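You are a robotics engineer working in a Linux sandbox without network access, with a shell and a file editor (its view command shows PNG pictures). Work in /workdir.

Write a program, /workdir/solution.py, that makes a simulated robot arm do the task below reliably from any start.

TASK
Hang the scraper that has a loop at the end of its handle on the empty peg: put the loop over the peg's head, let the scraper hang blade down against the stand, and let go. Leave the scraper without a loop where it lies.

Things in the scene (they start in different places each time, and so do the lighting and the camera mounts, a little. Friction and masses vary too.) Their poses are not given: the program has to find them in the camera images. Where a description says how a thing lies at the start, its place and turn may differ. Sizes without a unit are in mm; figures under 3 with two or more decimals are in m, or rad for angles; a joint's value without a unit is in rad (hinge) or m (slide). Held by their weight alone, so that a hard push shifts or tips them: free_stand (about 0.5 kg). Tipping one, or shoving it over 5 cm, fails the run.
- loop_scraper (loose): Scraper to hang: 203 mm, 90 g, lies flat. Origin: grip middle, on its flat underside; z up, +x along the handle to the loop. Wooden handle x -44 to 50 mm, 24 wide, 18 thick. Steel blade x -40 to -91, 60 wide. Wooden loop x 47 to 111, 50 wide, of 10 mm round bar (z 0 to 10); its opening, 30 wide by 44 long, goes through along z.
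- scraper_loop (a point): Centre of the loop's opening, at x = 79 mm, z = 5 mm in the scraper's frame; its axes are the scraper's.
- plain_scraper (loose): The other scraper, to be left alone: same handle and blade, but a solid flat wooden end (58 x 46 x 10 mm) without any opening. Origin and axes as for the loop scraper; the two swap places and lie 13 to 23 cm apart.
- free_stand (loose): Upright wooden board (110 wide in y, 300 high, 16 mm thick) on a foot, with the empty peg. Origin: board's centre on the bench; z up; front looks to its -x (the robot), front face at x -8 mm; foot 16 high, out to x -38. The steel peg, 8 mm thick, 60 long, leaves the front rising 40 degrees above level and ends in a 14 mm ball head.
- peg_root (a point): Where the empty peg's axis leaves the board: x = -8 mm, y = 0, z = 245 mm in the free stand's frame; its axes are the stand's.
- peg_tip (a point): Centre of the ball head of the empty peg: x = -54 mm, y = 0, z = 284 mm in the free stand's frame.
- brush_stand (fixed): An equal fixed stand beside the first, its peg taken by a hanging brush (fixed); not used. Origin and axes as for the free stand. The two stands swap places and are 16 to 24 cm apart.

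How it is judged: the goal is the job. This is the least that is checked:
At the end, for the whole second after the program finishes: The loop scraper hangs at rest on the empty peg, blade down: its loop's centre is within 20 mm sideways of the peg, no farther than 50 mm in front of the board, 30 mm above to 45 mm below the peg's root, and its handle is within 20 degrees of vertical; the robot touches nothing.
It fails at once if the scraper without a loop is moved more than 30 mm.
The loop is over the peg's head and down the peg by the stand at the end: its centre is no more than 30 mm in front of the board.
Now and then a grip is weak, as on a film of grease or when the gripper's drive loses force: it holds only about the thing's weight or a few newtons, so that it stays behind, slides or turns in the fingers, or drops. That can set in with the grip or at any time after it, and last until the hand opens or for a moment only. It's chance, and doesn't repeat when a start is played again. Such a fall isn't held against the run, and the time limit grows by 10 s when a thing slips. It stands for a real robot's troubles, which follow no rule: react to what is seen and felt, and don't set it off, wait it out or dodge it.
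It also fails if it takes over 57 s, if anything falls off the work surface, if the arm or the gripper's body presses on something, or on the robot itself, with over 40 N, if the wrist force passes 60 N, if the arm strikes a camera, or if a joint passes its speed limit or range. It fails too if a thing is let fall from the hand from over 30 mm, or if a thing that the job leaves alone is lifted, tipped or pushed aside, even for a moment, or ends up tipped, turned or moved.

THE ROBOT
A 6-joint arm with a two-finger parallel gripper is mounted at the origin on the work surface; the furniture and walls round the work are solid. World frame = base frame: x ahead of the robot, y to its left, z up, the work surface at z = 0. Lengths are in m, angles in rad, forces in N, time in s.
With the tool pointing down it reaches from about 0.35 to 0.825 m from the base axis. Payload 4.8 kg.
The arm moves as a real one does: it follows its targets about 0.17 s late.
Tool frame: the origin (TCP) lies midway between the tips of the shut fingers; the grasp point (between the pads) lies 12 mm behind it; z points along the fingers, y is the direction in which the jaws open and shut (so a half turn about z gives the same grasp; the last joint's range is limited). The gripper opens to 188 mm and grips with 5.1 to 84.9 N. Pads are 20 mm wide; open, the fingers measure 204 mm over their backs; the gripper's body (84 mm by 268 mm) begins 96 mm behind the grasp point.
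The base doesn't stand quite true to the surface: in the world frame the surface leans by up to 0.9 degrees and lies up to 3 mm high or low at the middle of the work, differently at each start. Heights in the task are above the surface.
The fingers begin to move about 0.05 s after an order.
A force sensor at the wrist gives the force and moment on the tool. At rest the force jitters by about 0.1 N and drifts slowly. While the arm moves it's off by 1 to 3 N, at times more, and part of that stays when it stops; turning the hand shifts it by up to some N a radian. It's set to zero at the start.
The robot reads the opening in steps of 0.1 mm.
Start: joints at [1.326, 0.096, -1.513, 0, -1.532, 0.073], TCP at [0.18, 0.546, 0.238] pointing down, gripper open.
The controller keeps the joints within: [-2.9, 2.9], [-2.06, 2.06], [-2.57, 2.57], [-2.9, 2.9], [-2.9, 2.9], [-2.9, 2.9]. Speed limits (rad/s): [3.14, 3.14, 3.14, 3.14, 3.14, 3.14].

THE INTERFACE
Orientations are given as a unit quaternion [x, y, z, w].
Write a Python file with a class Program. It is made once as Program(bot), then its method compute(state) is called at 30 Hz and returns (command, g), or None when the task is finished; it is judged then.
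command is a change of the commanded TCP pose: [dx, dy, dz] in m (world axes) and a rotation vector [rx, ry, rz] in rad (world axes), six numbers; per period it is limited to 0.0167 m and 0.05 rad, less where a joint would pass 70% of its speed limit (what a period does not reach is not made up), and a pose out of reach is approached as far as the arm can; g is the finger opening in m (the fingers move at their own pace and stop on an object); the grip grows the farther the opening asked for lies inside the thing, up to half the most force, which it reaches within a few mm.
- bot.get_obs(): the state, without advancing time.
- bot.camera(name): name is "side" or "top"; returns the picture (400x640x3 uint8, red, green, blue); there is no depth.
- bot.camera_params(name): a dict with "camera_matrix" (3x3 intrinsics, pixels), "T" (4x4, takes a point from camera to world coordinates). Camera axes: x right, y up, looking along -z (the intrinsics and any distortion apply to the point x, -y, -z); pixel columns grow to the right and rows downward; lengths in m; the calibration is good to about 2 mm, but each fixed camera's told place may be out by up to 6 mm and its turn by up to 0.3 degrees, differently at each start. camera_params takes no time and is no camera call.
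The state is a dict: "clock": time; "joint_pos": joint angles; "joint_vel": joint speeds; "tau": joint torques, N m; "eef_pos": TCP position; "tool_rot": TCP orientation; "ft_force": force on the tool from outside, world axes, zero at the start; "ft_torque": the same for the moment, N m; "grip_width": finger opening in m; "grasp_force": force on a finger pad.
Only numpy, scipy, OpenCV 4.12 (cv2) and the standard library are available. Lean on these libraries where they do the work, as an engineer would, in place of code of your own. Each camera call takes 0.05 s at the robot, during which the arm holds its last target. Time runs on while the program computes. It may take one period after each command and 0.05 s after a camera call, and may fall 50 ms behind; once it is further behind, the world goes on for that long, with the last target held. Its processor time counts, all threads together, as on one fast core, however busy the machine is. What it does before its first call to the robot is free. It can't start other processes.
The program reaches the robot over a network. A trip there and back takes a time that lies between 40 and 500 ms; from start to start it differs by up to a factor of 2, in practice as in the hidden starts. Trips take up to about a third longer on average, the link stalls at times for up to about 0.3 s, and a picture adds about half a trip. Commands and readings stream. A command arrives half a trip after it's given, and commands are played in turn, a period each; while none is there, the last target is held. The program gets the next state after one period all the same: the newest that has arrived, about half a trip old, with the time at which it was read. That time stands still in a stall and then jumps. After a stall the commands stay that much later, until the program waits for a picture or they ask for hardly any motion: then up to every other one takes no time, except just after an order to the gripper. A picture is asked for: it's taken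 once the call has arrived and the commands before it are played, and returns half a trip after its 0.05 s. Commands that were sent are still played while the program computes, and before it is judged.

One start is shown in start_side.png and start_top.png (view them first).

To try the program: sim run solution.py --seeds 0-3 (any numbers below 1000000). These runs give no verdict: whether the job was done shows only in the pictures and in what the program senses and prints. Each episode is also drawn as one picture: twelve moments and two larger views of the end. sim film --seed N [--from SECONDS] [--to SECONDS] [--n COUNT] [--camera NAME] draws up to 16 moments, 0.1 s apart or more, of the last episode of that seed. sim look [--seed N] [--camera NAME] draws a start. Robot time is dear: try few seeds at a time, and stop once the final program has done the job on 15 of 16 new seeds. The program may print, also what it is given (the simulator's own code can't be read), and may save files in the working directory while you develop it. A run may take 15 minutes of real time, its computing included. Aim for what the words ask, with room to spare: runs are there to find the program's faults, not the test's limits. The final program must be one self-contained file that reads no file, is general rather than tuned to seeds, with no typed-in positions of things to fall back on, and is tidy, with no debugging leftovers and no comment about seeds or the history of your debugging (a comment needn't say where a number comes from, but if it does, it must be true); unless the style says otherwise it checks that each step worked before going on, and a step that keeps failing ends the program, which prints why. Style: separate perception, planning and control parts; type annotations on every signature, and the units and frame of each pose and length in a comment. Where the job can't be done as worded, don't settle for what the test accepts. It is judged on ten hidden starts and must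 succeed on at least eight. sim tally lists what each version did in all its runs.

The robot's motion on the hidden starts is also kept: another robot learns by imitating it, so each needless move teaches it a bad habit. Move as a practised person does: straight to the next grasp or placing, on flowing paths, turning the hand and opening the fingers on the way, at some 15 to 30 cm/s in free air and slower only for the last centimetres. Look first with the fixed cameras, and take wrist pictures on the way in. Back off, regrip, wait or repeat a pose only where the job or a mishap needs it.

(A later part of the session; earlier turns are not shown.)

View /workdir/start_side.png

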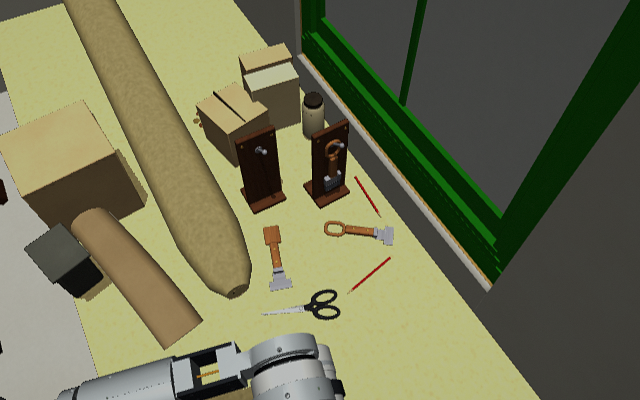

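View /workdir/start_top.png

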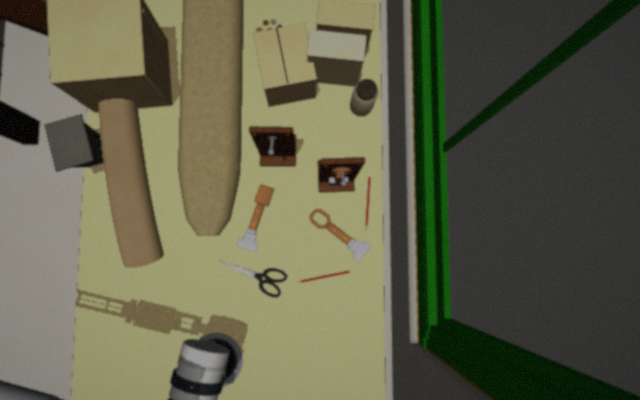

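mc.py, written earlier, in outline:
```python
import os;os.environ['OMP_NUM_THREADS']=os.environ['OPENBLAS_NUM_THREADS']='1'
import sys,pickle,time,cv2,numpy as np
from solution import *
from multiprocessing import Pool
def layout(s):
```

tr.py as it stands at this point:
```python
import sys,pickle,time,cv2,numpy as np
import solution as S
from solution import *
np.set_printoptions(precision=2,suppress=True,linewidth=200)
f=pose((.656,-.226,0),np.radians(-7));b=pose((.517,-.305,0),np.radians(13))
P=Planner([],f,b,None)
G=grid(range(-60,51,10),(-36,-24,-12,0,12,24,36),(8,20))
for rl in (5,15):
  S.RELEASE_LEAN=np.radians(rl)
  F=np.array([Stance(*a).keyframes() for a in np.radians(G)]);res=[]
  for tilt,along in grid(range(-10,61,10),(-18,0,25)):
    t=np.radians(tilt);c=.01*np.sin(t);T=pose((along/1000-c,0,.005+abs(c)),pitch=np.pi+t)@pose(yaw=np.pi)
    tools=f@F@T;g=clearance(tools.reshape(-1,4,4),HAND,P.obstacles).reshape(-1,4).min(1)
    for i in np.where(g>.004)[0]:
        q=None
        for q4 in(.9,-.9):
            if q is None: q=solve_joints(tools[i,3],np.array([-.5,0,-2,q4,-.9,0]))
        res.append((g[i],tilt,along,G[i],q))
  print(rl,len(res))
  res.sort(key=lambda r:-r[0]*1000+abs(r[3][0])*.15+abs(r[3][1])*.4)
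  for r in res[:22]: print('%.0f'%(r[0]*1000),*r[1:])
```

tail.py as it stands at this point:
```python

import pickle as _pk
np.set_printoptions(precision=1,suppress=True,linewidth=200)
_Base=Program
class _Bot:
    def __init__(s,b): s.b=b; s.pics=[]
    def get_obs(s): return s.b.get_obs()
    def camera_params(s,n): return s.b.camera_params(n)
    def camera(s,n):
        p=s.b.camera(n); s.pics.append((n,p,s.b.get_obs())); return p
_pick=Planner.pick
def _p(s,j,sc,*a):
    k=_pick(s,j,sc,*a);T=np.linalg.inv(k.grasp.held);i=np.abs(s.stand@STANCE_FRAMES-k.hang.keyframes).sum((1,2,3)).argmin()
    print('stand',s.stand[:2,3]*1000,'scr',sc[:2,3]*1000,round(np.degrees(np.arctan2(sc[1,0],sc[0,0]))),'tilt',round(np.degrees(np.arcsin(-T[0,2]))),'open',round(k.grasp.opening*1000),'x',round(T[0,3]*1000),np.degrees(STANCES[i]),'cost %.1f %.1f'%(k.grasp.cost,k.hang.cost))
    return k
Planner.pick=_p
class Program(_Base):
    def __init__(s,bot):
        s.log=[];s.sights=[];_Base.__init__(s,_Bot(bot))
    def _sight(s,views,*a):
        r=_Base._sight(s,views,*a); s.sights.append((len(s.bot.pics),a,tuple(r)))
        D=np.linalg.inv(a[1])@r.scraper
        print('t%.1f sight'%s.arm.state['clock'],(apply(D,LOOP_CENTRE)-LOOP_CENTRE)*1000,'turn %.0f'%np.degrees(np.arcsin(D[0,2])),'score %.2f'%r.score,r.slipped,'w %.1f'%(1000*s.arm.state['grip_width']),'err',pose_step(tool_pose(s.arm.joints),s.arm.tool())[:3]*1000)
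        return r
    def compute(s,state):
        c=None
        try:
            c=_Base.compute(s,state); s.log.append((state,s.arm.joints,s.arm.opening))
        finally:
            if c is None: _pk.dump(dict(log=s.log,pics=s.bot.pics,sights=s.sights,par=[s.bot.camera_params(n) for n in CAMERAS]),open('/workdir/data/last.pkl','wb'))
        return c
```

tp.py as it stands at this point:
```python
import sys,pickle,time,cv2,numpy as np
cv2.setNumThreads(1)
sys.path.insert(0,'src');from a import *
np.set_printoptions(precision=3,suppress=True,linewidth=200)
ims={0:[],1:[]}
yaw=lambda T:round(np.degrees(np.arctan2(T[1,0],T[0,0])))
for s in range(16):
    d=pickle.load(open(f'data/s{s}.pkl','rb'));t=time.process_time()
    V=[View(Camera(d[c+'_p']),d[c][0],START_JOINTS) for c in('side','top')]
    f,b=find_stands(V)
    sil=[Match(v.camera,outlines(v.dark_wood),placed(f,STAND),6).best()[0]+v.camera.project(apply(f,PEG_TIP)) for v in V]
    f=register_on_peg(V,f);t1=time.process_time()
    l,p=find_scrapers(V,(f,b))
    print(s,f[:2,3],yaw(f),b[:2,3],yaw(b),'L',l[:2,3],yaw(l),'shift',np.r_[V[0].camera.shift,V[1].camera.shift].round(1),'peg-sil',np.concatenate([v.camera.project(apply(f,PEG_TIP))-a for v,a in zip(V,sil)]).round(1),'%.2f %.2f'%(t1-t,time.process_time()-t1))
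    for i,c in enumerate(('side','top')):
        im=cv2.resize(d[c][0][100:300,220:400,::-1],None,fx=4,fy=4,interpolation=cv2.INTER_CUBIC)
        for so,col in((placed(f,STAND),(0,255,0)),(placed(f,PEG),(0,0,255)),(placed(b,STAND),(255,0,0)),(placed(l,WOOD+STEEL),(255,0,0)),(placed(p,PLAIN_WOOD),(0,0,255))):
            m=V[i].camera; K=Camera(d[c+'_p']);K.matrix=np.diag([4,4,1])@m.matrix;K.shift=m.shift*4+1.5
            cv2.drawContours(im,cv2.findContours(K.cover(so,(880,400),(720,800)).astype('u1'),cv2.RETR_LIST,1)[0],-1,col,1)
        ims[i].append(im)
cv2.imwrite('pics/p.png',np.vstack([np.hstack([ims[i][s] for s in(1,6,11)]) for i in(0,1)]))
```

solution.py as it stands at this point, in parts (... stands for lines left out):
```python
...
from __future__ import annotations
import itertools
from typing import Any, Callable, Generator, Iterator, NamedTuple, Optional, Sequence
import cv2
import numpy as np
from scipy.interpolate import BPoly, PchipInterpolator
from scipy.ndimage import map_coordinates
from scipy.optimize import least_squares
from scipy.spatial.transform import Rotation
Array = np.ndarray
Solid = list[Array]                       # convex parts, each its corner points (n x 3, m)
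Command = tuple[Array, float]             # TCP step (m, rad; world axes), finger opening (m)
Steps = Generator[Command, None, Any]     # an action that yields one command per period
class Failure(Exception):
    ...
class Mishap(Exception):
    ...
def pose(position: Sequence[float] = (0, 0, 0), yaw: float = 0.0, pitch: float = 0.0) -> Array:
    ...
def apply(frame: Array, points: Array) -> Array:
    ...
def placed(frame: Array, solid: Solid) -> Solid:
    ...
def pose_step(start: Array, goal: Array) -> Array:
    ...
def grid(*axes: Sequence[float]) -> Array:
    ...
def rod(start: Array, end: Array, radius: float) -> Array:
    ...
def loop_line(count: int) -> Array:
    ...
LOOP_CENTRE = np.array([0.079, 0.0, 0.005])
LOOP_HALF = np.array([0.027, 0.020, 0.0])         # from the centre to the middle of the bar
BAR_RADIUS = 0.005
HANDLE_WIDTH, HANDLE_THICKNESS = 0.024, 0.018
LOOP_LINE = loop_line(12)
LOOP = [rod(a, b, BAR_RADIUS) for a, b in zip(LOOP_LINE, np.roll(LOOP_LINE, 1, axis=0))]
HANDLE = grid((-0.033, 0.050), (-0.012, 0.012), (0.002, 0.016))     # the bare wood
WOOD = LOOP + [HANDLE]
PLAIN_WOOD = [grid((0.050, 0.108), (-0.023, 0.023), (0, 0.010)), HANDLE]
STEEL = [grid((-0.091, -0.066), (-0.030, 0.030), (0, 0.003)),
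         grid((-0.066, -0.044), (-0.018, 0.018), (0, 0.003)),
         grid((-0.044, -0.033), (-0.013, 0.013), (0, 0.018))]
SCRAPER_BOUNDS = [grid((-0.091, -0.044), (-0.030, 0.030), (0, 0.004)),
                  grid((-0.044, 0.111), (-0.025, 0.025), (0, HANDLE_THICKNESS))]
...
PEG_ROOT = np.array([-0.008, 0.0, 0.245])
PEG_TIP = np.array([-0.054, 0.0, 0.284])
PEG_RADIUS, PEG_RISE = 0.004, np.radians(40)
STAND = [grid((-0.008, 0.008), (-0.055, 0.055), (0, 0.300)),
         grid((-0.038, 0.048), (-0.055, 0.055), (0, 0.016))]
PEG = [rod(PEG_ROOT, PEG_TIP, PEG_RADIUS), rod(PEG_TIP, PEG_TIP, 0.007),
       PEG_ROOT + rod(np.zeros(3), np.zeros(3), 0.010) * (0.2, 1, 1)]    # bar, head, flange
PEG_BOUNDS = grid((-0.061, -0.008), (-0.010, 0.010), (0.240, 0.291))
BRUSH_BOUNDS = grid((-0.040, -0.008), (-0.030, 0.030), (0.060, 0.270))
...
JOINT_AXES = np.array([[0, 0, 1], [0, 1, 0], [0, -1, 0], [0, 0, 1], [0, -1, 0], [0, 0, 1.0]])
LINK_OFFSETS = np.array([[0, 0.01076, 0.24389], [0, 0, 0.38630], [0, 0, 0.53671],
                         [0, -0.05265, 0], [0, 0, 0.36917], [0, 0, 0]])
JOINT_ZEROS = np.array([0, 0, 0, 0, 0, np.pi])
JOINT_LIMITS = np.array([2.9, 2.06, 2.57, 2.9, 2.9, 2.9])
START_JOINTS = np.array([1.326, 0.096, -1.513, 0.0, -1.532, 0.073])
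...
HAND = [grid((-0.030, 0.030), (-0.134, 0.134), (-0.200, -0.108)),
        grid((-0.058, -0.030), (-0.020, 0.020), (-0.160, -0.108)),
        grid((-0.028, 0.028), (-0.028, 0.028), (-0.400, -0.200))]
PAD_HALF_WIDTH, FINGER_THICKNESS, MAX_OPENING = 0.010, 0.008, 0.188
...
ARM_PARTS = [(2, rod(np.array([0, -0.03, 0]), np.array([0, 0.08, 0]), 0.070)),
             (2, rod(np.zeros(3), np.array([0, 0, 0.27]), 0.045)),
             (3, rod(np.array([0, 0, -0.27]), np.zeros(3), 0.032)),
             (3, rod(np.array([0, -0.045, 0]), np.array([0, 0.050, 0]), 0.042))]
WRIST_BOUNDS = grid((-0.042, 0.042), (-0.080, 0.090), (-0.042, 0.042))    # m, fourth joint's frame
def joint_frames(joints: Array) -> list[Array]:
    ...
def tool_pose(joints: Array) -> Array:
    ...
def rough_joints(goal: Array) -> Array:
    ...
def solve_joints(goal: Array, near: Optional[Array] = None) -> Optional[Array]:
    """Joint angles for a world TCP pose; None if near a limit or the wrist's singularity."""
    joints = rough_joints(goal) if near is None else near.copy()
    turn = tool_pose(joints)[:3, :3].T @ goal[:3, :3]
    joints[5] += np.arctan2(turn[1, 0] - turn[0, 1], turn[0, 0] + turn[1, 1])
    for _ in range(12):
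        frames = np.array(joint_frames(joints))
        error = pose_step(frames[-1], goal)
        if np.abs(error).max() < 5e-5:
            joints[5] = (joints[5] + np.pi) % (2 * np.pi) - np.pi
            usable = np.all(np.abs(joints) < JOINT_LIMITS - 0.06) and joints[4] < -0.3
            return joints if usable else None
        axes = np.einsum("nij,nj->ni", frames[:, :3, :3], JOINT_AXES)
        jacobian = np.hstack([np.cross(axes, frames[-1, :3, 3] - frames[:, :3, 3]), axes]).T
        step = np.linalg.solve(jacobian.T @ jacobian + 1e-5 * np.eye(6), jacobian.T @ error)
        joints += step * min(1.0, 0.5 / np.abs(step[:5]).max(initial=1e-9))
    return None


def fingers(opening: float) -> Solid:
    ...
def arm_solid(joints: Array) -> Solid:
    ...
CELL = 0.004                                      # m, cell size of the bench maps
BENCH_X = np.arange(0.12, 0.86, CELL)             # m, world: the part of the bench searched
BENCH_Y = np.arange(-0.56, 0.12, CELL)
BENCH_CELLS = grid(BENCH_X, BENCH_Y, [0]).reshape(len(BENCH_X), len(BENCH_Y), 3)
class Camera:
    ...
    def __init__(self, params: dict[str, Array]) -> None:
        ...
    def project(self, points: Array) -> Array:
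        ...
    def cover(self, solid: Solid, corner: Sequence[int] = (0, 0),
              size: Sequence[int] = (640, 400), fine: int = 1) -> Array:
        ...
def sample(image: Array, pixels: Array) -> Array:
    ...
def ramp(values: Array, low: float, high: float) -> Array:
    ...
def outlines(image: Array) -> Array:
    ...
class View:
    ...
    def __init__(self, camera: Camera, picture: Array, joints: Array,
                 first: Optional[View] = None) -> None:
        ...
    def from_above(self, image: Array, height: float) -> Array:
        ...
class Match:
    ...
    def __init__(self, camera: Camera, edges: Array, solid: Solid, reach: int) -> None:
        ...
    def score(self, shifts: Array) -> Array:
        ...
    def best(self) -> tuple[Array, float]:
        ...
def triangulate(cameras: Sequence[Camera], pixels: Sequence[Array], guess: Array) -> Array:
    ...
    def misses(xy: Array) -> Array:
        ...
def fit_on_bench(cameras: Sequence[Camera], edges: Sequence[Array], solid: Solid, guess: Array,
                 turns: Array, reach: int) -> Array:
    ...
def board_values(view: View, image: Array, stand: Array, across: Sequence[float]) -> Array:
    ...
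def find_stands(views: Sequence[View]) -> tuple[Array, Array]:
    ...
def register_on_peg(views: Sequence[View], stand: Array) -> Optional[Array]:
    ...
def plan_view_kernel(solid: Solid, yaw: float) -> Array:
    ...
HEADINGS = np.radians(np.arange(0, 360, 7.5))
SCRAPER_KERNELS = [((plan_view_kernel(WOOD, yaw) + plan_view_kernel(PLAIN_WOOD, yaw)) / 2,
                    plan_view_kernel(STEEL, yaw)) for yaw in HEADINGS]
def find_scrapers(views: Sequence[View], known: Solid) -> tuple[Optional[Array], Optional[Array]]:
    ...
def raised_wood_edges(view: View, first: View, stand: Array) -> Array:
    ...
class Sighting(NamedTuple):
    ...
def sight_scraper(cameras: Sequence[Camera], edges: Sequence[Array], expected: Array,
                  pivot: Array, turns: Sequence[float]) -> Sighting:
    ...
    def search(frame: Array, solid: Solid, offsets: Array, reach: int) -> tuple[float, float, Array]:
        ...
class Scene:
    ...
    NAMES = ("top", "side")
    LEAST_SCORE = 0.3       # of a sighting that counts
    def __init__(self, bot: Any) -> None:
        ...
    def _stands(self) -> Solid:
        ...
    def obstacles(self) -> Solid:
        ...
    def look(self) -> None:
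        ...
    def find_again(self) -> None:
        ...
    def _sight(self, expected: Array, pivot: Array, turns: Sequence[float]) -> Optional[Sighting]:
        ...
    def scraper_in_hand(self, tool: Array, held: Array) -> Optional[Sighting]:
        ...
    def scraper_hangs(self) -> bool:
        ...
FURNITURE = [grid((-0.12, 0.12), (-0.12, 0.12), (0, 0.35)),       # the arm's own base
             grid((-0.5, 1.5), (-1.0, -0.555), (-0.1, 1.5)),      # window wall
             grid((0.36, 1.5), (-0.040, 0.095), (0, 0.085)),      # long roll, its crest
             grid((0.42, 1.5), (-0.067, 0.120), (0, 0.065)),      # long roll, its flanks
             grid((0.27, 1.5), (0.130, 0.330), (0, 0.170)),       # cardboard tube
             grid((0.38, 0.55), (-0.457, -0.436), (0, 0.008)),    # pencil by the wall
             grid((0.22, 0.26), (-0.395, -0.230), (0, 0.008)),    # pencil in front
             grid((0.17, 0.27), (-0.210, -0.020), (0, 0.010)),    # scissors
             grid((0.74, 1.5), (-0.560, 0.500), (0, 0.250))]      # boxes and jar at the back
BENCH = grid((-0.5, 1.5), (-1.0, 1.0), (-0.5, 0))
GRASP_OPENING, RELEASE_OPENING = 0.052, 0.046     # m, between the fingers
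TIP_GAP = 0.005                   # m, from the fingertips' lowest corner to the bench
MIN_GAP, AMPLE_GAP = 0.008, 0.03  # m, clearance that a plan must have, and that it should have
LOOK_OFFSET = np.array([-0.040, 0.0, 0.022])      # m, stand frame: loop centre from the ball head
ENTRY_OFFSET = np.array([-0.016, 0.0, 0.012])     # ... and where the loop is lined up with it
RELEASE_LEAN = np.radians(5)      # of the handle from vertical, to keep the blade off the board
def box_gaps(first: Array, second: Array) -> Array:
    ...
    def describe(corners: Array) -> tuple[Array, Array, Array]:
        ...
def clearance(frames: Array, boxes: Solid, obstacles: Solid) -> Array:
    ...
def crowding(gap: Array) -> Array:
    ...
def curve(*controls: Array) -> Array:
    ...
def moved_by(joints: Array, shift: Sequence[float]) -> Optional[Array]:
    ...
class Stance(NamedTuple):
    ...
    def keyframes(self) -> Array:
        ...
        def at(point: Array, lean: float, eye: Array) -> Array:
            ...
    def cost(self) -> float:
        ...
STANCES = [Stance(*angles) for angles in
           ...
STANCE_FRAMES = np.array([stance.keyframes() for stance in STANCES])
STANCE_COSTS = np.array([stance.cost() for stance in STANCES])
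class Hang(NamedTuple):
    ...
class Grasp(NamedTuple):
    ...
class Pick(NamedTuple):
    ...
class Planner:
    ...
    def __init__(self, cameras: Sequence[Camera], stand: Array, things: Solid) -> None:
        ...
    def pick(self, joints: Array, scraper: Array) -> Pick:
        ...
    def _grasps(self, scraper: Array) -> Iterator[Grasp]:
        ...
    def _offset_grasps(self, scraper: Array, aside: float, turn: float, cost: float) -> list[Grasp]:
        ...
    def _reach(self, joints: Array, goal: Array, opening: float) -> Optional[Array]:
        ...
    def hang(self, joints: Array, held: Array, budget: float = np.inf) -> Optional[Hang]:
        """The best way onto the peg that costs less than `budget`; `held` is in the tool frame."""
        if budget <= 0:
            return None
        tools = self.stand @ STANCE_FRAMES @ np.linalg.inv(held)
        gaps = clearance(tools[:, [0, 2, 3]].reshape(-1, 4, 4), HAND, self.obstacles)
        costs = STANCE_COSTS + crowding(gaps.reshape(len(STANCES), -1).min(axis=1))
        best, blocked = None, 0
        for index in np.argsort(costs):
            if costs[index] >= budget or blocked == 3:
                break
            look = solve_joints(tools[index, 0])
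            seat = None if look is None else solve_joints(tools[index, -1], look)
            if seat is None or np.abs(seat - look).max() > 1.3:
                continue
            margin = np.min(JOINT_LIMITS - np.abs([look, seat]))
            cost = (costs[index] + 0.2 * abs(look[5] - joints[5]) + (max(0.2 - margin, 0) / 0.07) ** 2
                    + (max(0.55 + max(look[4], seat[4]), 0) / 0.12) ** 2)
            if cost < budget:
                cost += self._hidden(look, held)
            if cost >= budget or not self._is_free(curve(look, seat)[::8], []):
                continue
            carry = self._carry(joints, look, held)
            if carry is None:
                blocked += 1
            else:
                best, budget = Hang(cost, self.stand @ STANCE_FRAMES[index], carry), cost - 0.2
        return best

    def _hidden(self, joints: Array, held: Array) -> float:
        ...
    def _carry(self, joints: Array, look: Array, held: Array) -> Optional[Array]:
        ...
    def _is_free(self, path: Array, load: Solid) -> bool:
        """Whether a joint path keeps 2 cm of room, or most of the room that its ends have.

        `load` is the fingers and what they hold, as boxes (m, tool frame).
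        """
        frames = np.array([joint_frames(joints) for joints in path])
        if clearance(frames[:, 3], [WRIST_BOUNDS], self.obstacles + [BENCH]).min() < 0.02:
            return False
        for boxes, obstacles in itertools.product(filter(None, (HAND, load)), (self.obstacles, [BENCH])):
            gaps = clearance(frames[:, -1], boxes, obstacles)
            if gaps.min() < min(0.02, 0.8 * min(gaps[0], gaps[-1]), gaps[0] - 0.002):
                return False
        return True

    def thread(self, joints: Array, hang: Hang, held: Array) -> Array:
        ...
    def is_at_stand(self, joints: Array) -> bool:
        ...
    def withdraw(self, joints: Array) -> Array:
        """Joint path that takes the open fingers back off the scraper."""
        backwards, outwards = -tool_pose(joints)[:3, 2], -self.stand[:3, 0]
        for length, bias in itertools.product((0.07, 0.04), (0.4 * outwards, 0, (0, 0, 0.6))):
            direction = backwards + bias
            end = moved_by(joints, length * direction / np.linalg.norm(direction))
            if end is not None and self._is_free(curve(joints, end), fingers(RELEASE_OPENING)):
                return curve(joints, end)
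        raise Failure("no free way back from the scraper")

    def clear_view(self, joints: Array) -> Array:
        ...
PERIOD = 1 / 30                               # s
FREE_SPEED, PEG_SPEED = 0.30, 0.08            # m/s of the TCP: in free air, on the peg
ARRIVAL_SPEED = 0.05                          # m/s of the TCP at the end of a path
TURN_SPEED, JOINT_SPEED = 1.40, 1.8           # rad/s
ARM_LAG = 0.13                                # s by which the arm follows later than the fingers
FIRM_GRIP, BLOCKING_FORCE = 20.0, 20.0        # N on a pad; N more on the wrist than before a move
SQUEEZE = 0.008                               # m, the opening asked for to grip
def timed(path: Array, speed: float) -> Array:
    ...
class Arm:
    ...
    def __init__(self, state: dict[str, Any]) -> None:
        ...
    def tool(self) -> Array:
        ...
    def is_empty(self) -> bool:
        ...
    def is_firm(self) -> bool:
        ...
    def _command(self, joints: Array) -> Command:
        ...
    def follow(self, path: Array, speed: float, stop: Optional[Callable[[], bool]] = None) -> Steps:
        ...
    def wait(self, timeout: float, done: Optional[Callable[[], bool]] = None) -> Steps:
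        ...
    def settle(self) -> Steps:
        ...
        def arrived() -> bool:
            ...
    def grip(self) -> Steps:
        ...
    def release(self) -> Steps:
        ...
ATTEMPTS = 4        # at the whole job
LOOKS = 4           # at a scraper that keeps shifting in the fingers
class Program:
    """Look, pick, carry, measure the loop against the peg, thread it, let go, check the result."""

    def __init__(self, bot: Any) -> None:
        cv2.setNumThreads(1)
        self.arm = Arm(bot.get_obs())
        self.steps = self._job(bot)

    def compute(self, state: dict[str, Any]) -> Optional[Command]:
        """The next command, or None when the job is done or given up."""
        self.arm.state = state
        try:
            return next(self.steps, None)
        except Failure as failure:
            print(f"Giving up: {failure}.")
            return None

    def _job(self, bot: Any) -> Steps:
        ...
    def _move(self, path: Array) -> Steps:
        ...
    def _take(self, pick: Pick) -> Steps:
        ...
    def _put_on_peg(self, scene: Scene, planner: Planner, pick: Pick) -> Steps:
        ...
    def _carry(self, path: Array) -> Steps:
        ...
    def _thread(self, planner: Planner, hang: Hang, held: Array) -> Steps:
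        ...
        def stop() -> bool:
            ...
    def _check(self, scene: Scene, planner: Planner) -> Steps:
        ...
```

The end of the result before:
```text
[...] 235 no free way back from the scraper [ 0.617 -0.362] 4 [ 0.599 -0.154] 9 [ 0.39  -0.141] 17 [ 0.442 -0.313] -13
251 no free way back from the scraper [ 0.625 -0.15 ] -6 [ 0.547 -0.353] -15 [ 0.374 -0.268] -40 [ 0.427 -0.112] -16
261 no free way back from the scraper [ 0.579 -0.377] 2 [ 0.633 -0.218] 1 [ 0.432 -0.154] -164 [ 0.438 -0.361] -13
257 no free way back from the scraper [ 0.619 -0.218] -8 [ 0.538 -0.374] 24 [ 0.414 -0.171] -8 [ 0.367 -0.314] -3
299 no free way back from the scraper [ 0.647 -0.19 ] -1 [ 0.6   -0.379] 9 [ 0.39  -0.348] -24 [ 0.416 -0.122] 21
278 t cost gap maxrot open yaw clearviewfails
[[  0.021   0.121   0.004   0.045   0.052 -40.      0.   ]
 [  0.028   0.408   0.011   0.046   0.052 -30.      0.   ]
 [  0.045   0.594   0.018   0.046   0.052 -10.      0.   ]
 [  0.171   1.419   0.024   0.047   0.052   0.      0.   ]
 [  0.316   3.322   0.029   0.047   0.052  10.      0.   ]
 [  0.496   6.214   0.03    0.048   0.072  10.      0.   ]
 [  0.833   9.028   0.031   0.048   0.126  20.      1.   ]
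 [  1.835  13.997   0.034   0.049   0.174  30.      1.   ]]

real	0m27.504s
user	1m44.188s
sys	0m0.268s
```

```bash
cd /workdir; cat > ed4.py <<'E'
exec(open('edh.py').read())
rep('''            if gaps.min() < min(0.02, 0.8 * min(gaps[0], gaps[-1]), gaps[0] - 0.002):''','''            ends = min(gaps[0], max(gaps[-1], 0.003))
            if gaps.min() < min(0.02, 0.8 * ends, ends - 0.002):''')
rep("joints[4] < -0.3\n","joints[4] < -0.25\n")
rep('''            if seat is None or np.abs(seat - look).max() > 1.3:''','''            if seat is None or np.abs(seat - look).max() > 1.3 or max(look[4], seat[4]) > -0.36:''')
rep("itertools.product((0.07, 0.04), (0.4 * outwards, 0, (0, 0, 0.6)))","itertools.product((0.07, 0.04), (0.4 * outwards, 0, (0, 0, 0.8)))")
open('solution.py','w').write(s)
E
python3 ed4.py; python3 mc.py
python3 - <<'E'
s=open('/workdir/tail.py').read()
i=s.index("class Program(_Base)");j=s.index("    def compute")
s=s[:i]+'''_G={}
_ss=sight_scraper
def sight_scraper(c,e,*a):
    s=_G['p'];r=_ss(c,e,*a); s.sights.append((len(s.bot.pics),a,tuple(r)))
    D=np.linalg.inv(a[0])@r.scraper;st=s.bot.get_obs()
    print('t%.1f sight'%st['clock'],(apply(D,LOOP_CENTRE)-LOOP_CENTRE)*1000,'turn %.0f'%np.degrees(np.arcsin(D[0,2])),'score %.2f'%r.score,r.slipped,'w %.1f f %.0f'%(1000*st['grip_width'],st['grasp_force']),'err',(st['eef_pos']-s.arm.tool()[:3,3])*1000)
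    return r
class Program(_Base):
    def __init__(s,bot):
        s.log=[];s.sights=[];s.bot=_Bot(bot);_G['p']=s;_Base.__init__(s,s.bot)
'''+s[j:]
open('/workdir/tail.py','w').write(s.replace("in CAMERAS","in Scene.NAMES"))
E
cat > tp.py <<'E'
import pickle,cv2,numpy as np
from solution import *
np.set_printoptions(precision=1,suppress=True,linewidth=200)
yaw=lambda T:round(np.degrees(np.arctan2(T[1,0],T[0,0])))
for name,fn in dict(cur=lambda v,r:v.dark_wood,wide=lambda v,r:ramp(2*r-np.log(v.green+.03),.2,1.7),lin=lambda v,r:ramp(1-v.green+r,.2,1.1)).items():
  E=[];Y=[];Z=[]
  for s in range(16):
    d=pickle.load(open(f'data/s{s}.pkl','rb'))
    V=[View(Camera(d[c+'_p']),d[c][0],START_JOINTS) for c in('top','side')]
    f,b=find_stands(V)
    for v in V: v.dark_wood=fn(v,np.log((v.red+.03)/(v.green+.03)))
    f=fit_on_bench([v.camera for v in V],[outlines(v.dark_wood) for v in V],STAND,f,np.radians(range(-6,7)),6)
    sil=[Match(v.camera,outlines(v.dark_wood),placed(f,STAND),6).best()[0]+v.camera.project(apply(f,PEG_TIP)) for v in V]
    f=register_on_peg(V,f);Y.append(yaw(f));E.append(np.concatenate([v.camera.project(apply(f,PEG_TIP))-a for v,a in zip(V,sil)]))
  print(name,Y,np.mean(E,0),np.std(E,0),np.abs(E).max(0))
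E
python3 tp.py
```

```text
19 no free way back from the scraper [ 0.657 -0.155] -1 [ 0.594 -0.322] -9 [ 0.435 -0.25 ] -6 [ 0.361 -0.11 ] 9
31 the arm cannot follow the peg [ 0.656 -0.17 ] 5 [ 0.544 -0.322] -3 [ 0.465 -0.129] 172 [ 0.442 -0.319] -10
53 no free way back from the scraper [ 0.651 -0.196] 9 [ 0.53  -0.383] 15 [ 0.436 -0.15 ] 176 [ 0.392 -0.306] 0
49 no free way back from the scraper [ 0.585 -0.15 ] -9 [ 0.556 -0.324] 21 [ 0.363 -0.15 ] 119 [ 0.415 -0.34 ] 4
64 the arm cannot follow the peg [ 0.638 -0.15 ] 10 [ 0.55  -0.315] 22 [ 0.367 -0.356] 61 [ 0.435 -0.117] 8
65 no free way back from the scraper [ 0.652 -0.215] 0 [ 0.528 -0.36 ] 11 [ 0.409 -0.138] 3 [ 0.376 -0.308] 0
79 the arm cannot follow the peg [ 0.6   -0.145] -11 [ 0.545 -0.338] -6 [ 0.393 -0.27 ] -46 [ 0.386 -0.116] 11
98 no free way back from the scraper [ 0.628 -0.189] 0 [ 0.527 -0.373] -24 [ 0.517 -0.183] -64 [ 0.361 -0.325] -5
104 no free way back from the scraper [ 0.645 -0.202] -10 [ 0.542 -0.366] 24 [ 0.434 -0.213] 151 [ 0.434 -0.363] -3
146 no free way back from the scraper [ 0.592 -0.378] 1 [ 0.572 -0.203] 12 [ 0.421 -0.293] 4 [ 0.372 -0.126] -8
141 no free way back from the scraper [ 0.614 -0.155] 7 [ 0.556 -0.33 ] 2 [ 0.418 -0.171] 130 [ 0.403 -0.34 ] 3
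153 no free way back from the scraper [ 0.534 -0.312] 11 [ 0.664 -0.181] -5 [ 0.449 -0.141] -177 [ 0.448 -0.364] -5
172 no grasp leads to the peg without a collision [ 0.589 -0.148] -3 [ 0.542 -0.368] 19 [ 0.505 -0.232] -19 [ 0.391 -0.303] -11
181 no free way back from the scraper [ 0.649 -0.177] 1 [ 0.576 -0.334] 13 [ 0.428 -0.292] -58 [ 0.412 -0.111] 16
223 no free way back from the scraper [ 0.61  -0.383] 10 [ 0.654 -0.166] 3 [ 0.426 -0.306] -106 [ 0.446 -0.126] -9
197 no free way back from the scraper [ 0.66  -0.198] 0 [ 0.523 -0.339] -18 [ 0.436 -0.196] -7 [ 0.367 -0.317] -14
235 no free way back from the scraper [ 0.617 -0.362] 4 [ 0.599 -0.154] 9 [ 0.39  -0.141] 17 [ 0.442 -0.313] -13
251 no free way back from the scraper [ 0.625 -0.15 ] -6 [ 0.547 -0.353] -15 [ 0.374 -0.268] -40 [ 0.427 -0.112] -16
261 no free way back from the scraper [ 0.579 -0.377] 2 [ 0.633 -0.218] 1 [ 0.432 -0.154] -164 [ 0.438 -0.361] -13
281 t cost gap maxrot open yaw clearviewfails
[[  0.021   0.121   0.004   0.045   0.052 -40.      0.   ]
 [  0.027   0.408   0.011   0.046   0.052 -30.      0.   ]
 [  0.048   0.595   0.018   0.046   0.052 -10.      0.   ]
 [  0.175   1.42    0.024   0.047   0.052   0.      0.   ]
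 [  0.318   3.34    0.03    0.047   0.052  10.      0.   ]
 [  0.497   6.211   0.03    0.048   0.072  10.      0.   ]
 [  0.844   8.997   0.031   0.048   0.124  20.      1.   ]
 [  1.8    13.997   0.034   0.049   0.174  30.      1.   ]]
cur [-10, 11, -7, 5, -8, -4, -1, -2, 6, 9, -6, -7, -4, -1, 10, -10] [ 0.4 -0.3  0.   0.3] [1.6 1.6 0.7 0.8] [3.1 2.8 1.4 1.9]
wide [-10, 10, -7, 5, -7, -4, -1, -2, 6, 7, -6, -9, -4, -1, 10, -10] [0.1 0.1 0.1 0.1] [1.  1.1 0.7 0.7] [1.9 2.5 1.8 1.3]
lin [-9, 10, -7, 5, -7, -4, -1, -2, 6, 7, -6, -7, -4, -1, 10, -10] [ 0. -0.  0.  0.] [1.  1.  0.7 0.6] [1.9 2.4 1.7 1.3]
```

```bash
cd /workdir; cat > tr.py <<'E'
from mc import *
for s in (19,31,53,49,64,79,146,153,223,235):
    f,b,l,p,ob=layout(s);P=Planner(C,f,ob);k=P.pick(START_JOINTS,l)
    i=np.abs(f@STANCE_FRAMES-k.hang.keyframes).sum((1,2,3)).argmin()
    print(s,np.degrees(STANCES[i]),k.hang.carry[-1])
    r=np.random.default_rng(s)
    for i in range(4):
        h=k.grasp.held@pose(r.uniform(-.011,.011,3))
        try: th=P.thread(k.hang.carry[-1],k.hang,h)
        except Failure: print('  thread',[solve_joints(x@np.linalg.inv(h)) for x in k.hang.keyframes]);break
        try: P.withdraw(th[-1])
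        except Failure:
            q=th[-1];e=moved_by(q,-.04*tool_pose(q)[:3,2]);print('  wd',q,e)
            if e is not None:
                T=np.array([tool_pose(x) for x in curve(q,e)[::5]]);print('  ',clearance(T,HAND,P.obstacles),clearance(T,fingers(.046),P.obstacles))
            break
E
python3 tr.py
```

```text
19 [ 0. 12. 20.] [-0.594 -0.715 -2.435  0.966 -0.741 -0.961]
  wd [-0.611 -0.24  -2.471  2.014 -0.697 -2.096] None
31 [-40. -12.  20.] [ 0.211 -0.514 -2.337 -0.911 -0.955 -2.021]
  thread [array([ 0.226, -0.546, -2.348, -0.902, -0.979, -2.031]), array([ 0.174, -0.481, -2.326, -0.917, -0.913, -2.027]), array([ 0.14 , -0.433, -2.317, -0.937, -0.864, -2.011]), None]
53 [-20.  12.  20.] [-0.555 -0.727 -2.408  0.803 -0.617  2.422]
  wd [-0.581 -0.34  -2.481  2.106 -0.522  1.063] None
49 [20.  0. 20.] [-0.897 -0.77  -2.454  1.038 -1.091  1.724]
  wd [-0.876 -0.329 -2.49   1.628 -1.004  1.033] None
64 [-10.  12.  20.] [-0.693 -0.743 -2.478  1.026 -0.837  2.068]
  thread [array([-0.723, -0.78 , -2.507,  1.029, -0.866,  2.057]), array([-0.67 , -0.686, -2.477,  1.066, -0.789,  2.016]), array([-0.642, -0.614, -2.46 ,  1.11 , -0.739,  1.965]), None]
79 [20.  0. 20.] [-0.79  -0.818 -2.48   0.995 -0.978 -1.304]
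  thread [array([-0.748, -0.831, -2.508,  0.993, -0.934, -1.293]), array([-0.679, -0.751, -2.488,  1.013, -0.845, -1.31 ]), array([-0.641, -0.688, -2.478,  1.045, -0.785, -1.345]), None]
146 [ 0.  0. 20.] [-1.26  -0.158 -2.152  1.35  -1.176 -1.899]
  wd [-1.173  0.253 -2.107  1.782 -1.245 -2.378] [-1.253  0.214 -2.145  1.722 -1.3   -2.366]
   [0.029 0.029 0.028 0.028 0.028 0.028 0.028 0.028 0.028] [0.025 0.03  0.033 0.038 0.043 0.048 0.049 0.049 0.049]
153 [ 0.  0. 20.] [-1.373 -0.147 -2.145  1.251 -1.429  1.166]
  wd [-1.253  0.209 -2.139  1.592 -1.425  0.797] [-1.34   0.192 -2.15   1.531 -1.486  0.803]
   [0.044 0.049 0.053 0.052 0.051 0.05  0.049 0.048 0.047] [0.023 0.028 0.033 0.038 0.034 0.038 0.033 0.038 0.042]
223 [-10.   0.  20.] [-1.24  -0.098 -2.135  1.381 -1.135 -1.937]
  wd [-1.146  0.299 -2.091  1.825 -1.223 -2.416] [-1.224  0.258 -2.133  1.765 -1.276 -2.405]
   [0.028 0.028 0.028 0.027 0.027 0.027 0.027 0.028 0.028] [0.024 0.029 0.034 0.034 0.039 0.044 0.049 0.054 0.059]
235 [ 0.  0. 20.] [-1.207 -0.108 -2.107  1.353 -1.175 -1.905]
  wd [-1.112  0.281 -2.057  1.779 -1.236 -2.356] [-1.189  0.242 -2.096  1.723 -1.29  -2.346]
   [0.033 0.032 0.032 0.031 0.031 0.031 0.03  0.03  0.03 ] [0.02  0.026 0.031 0.032 0.033 0.038 0.043 0.044 0.044]
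```

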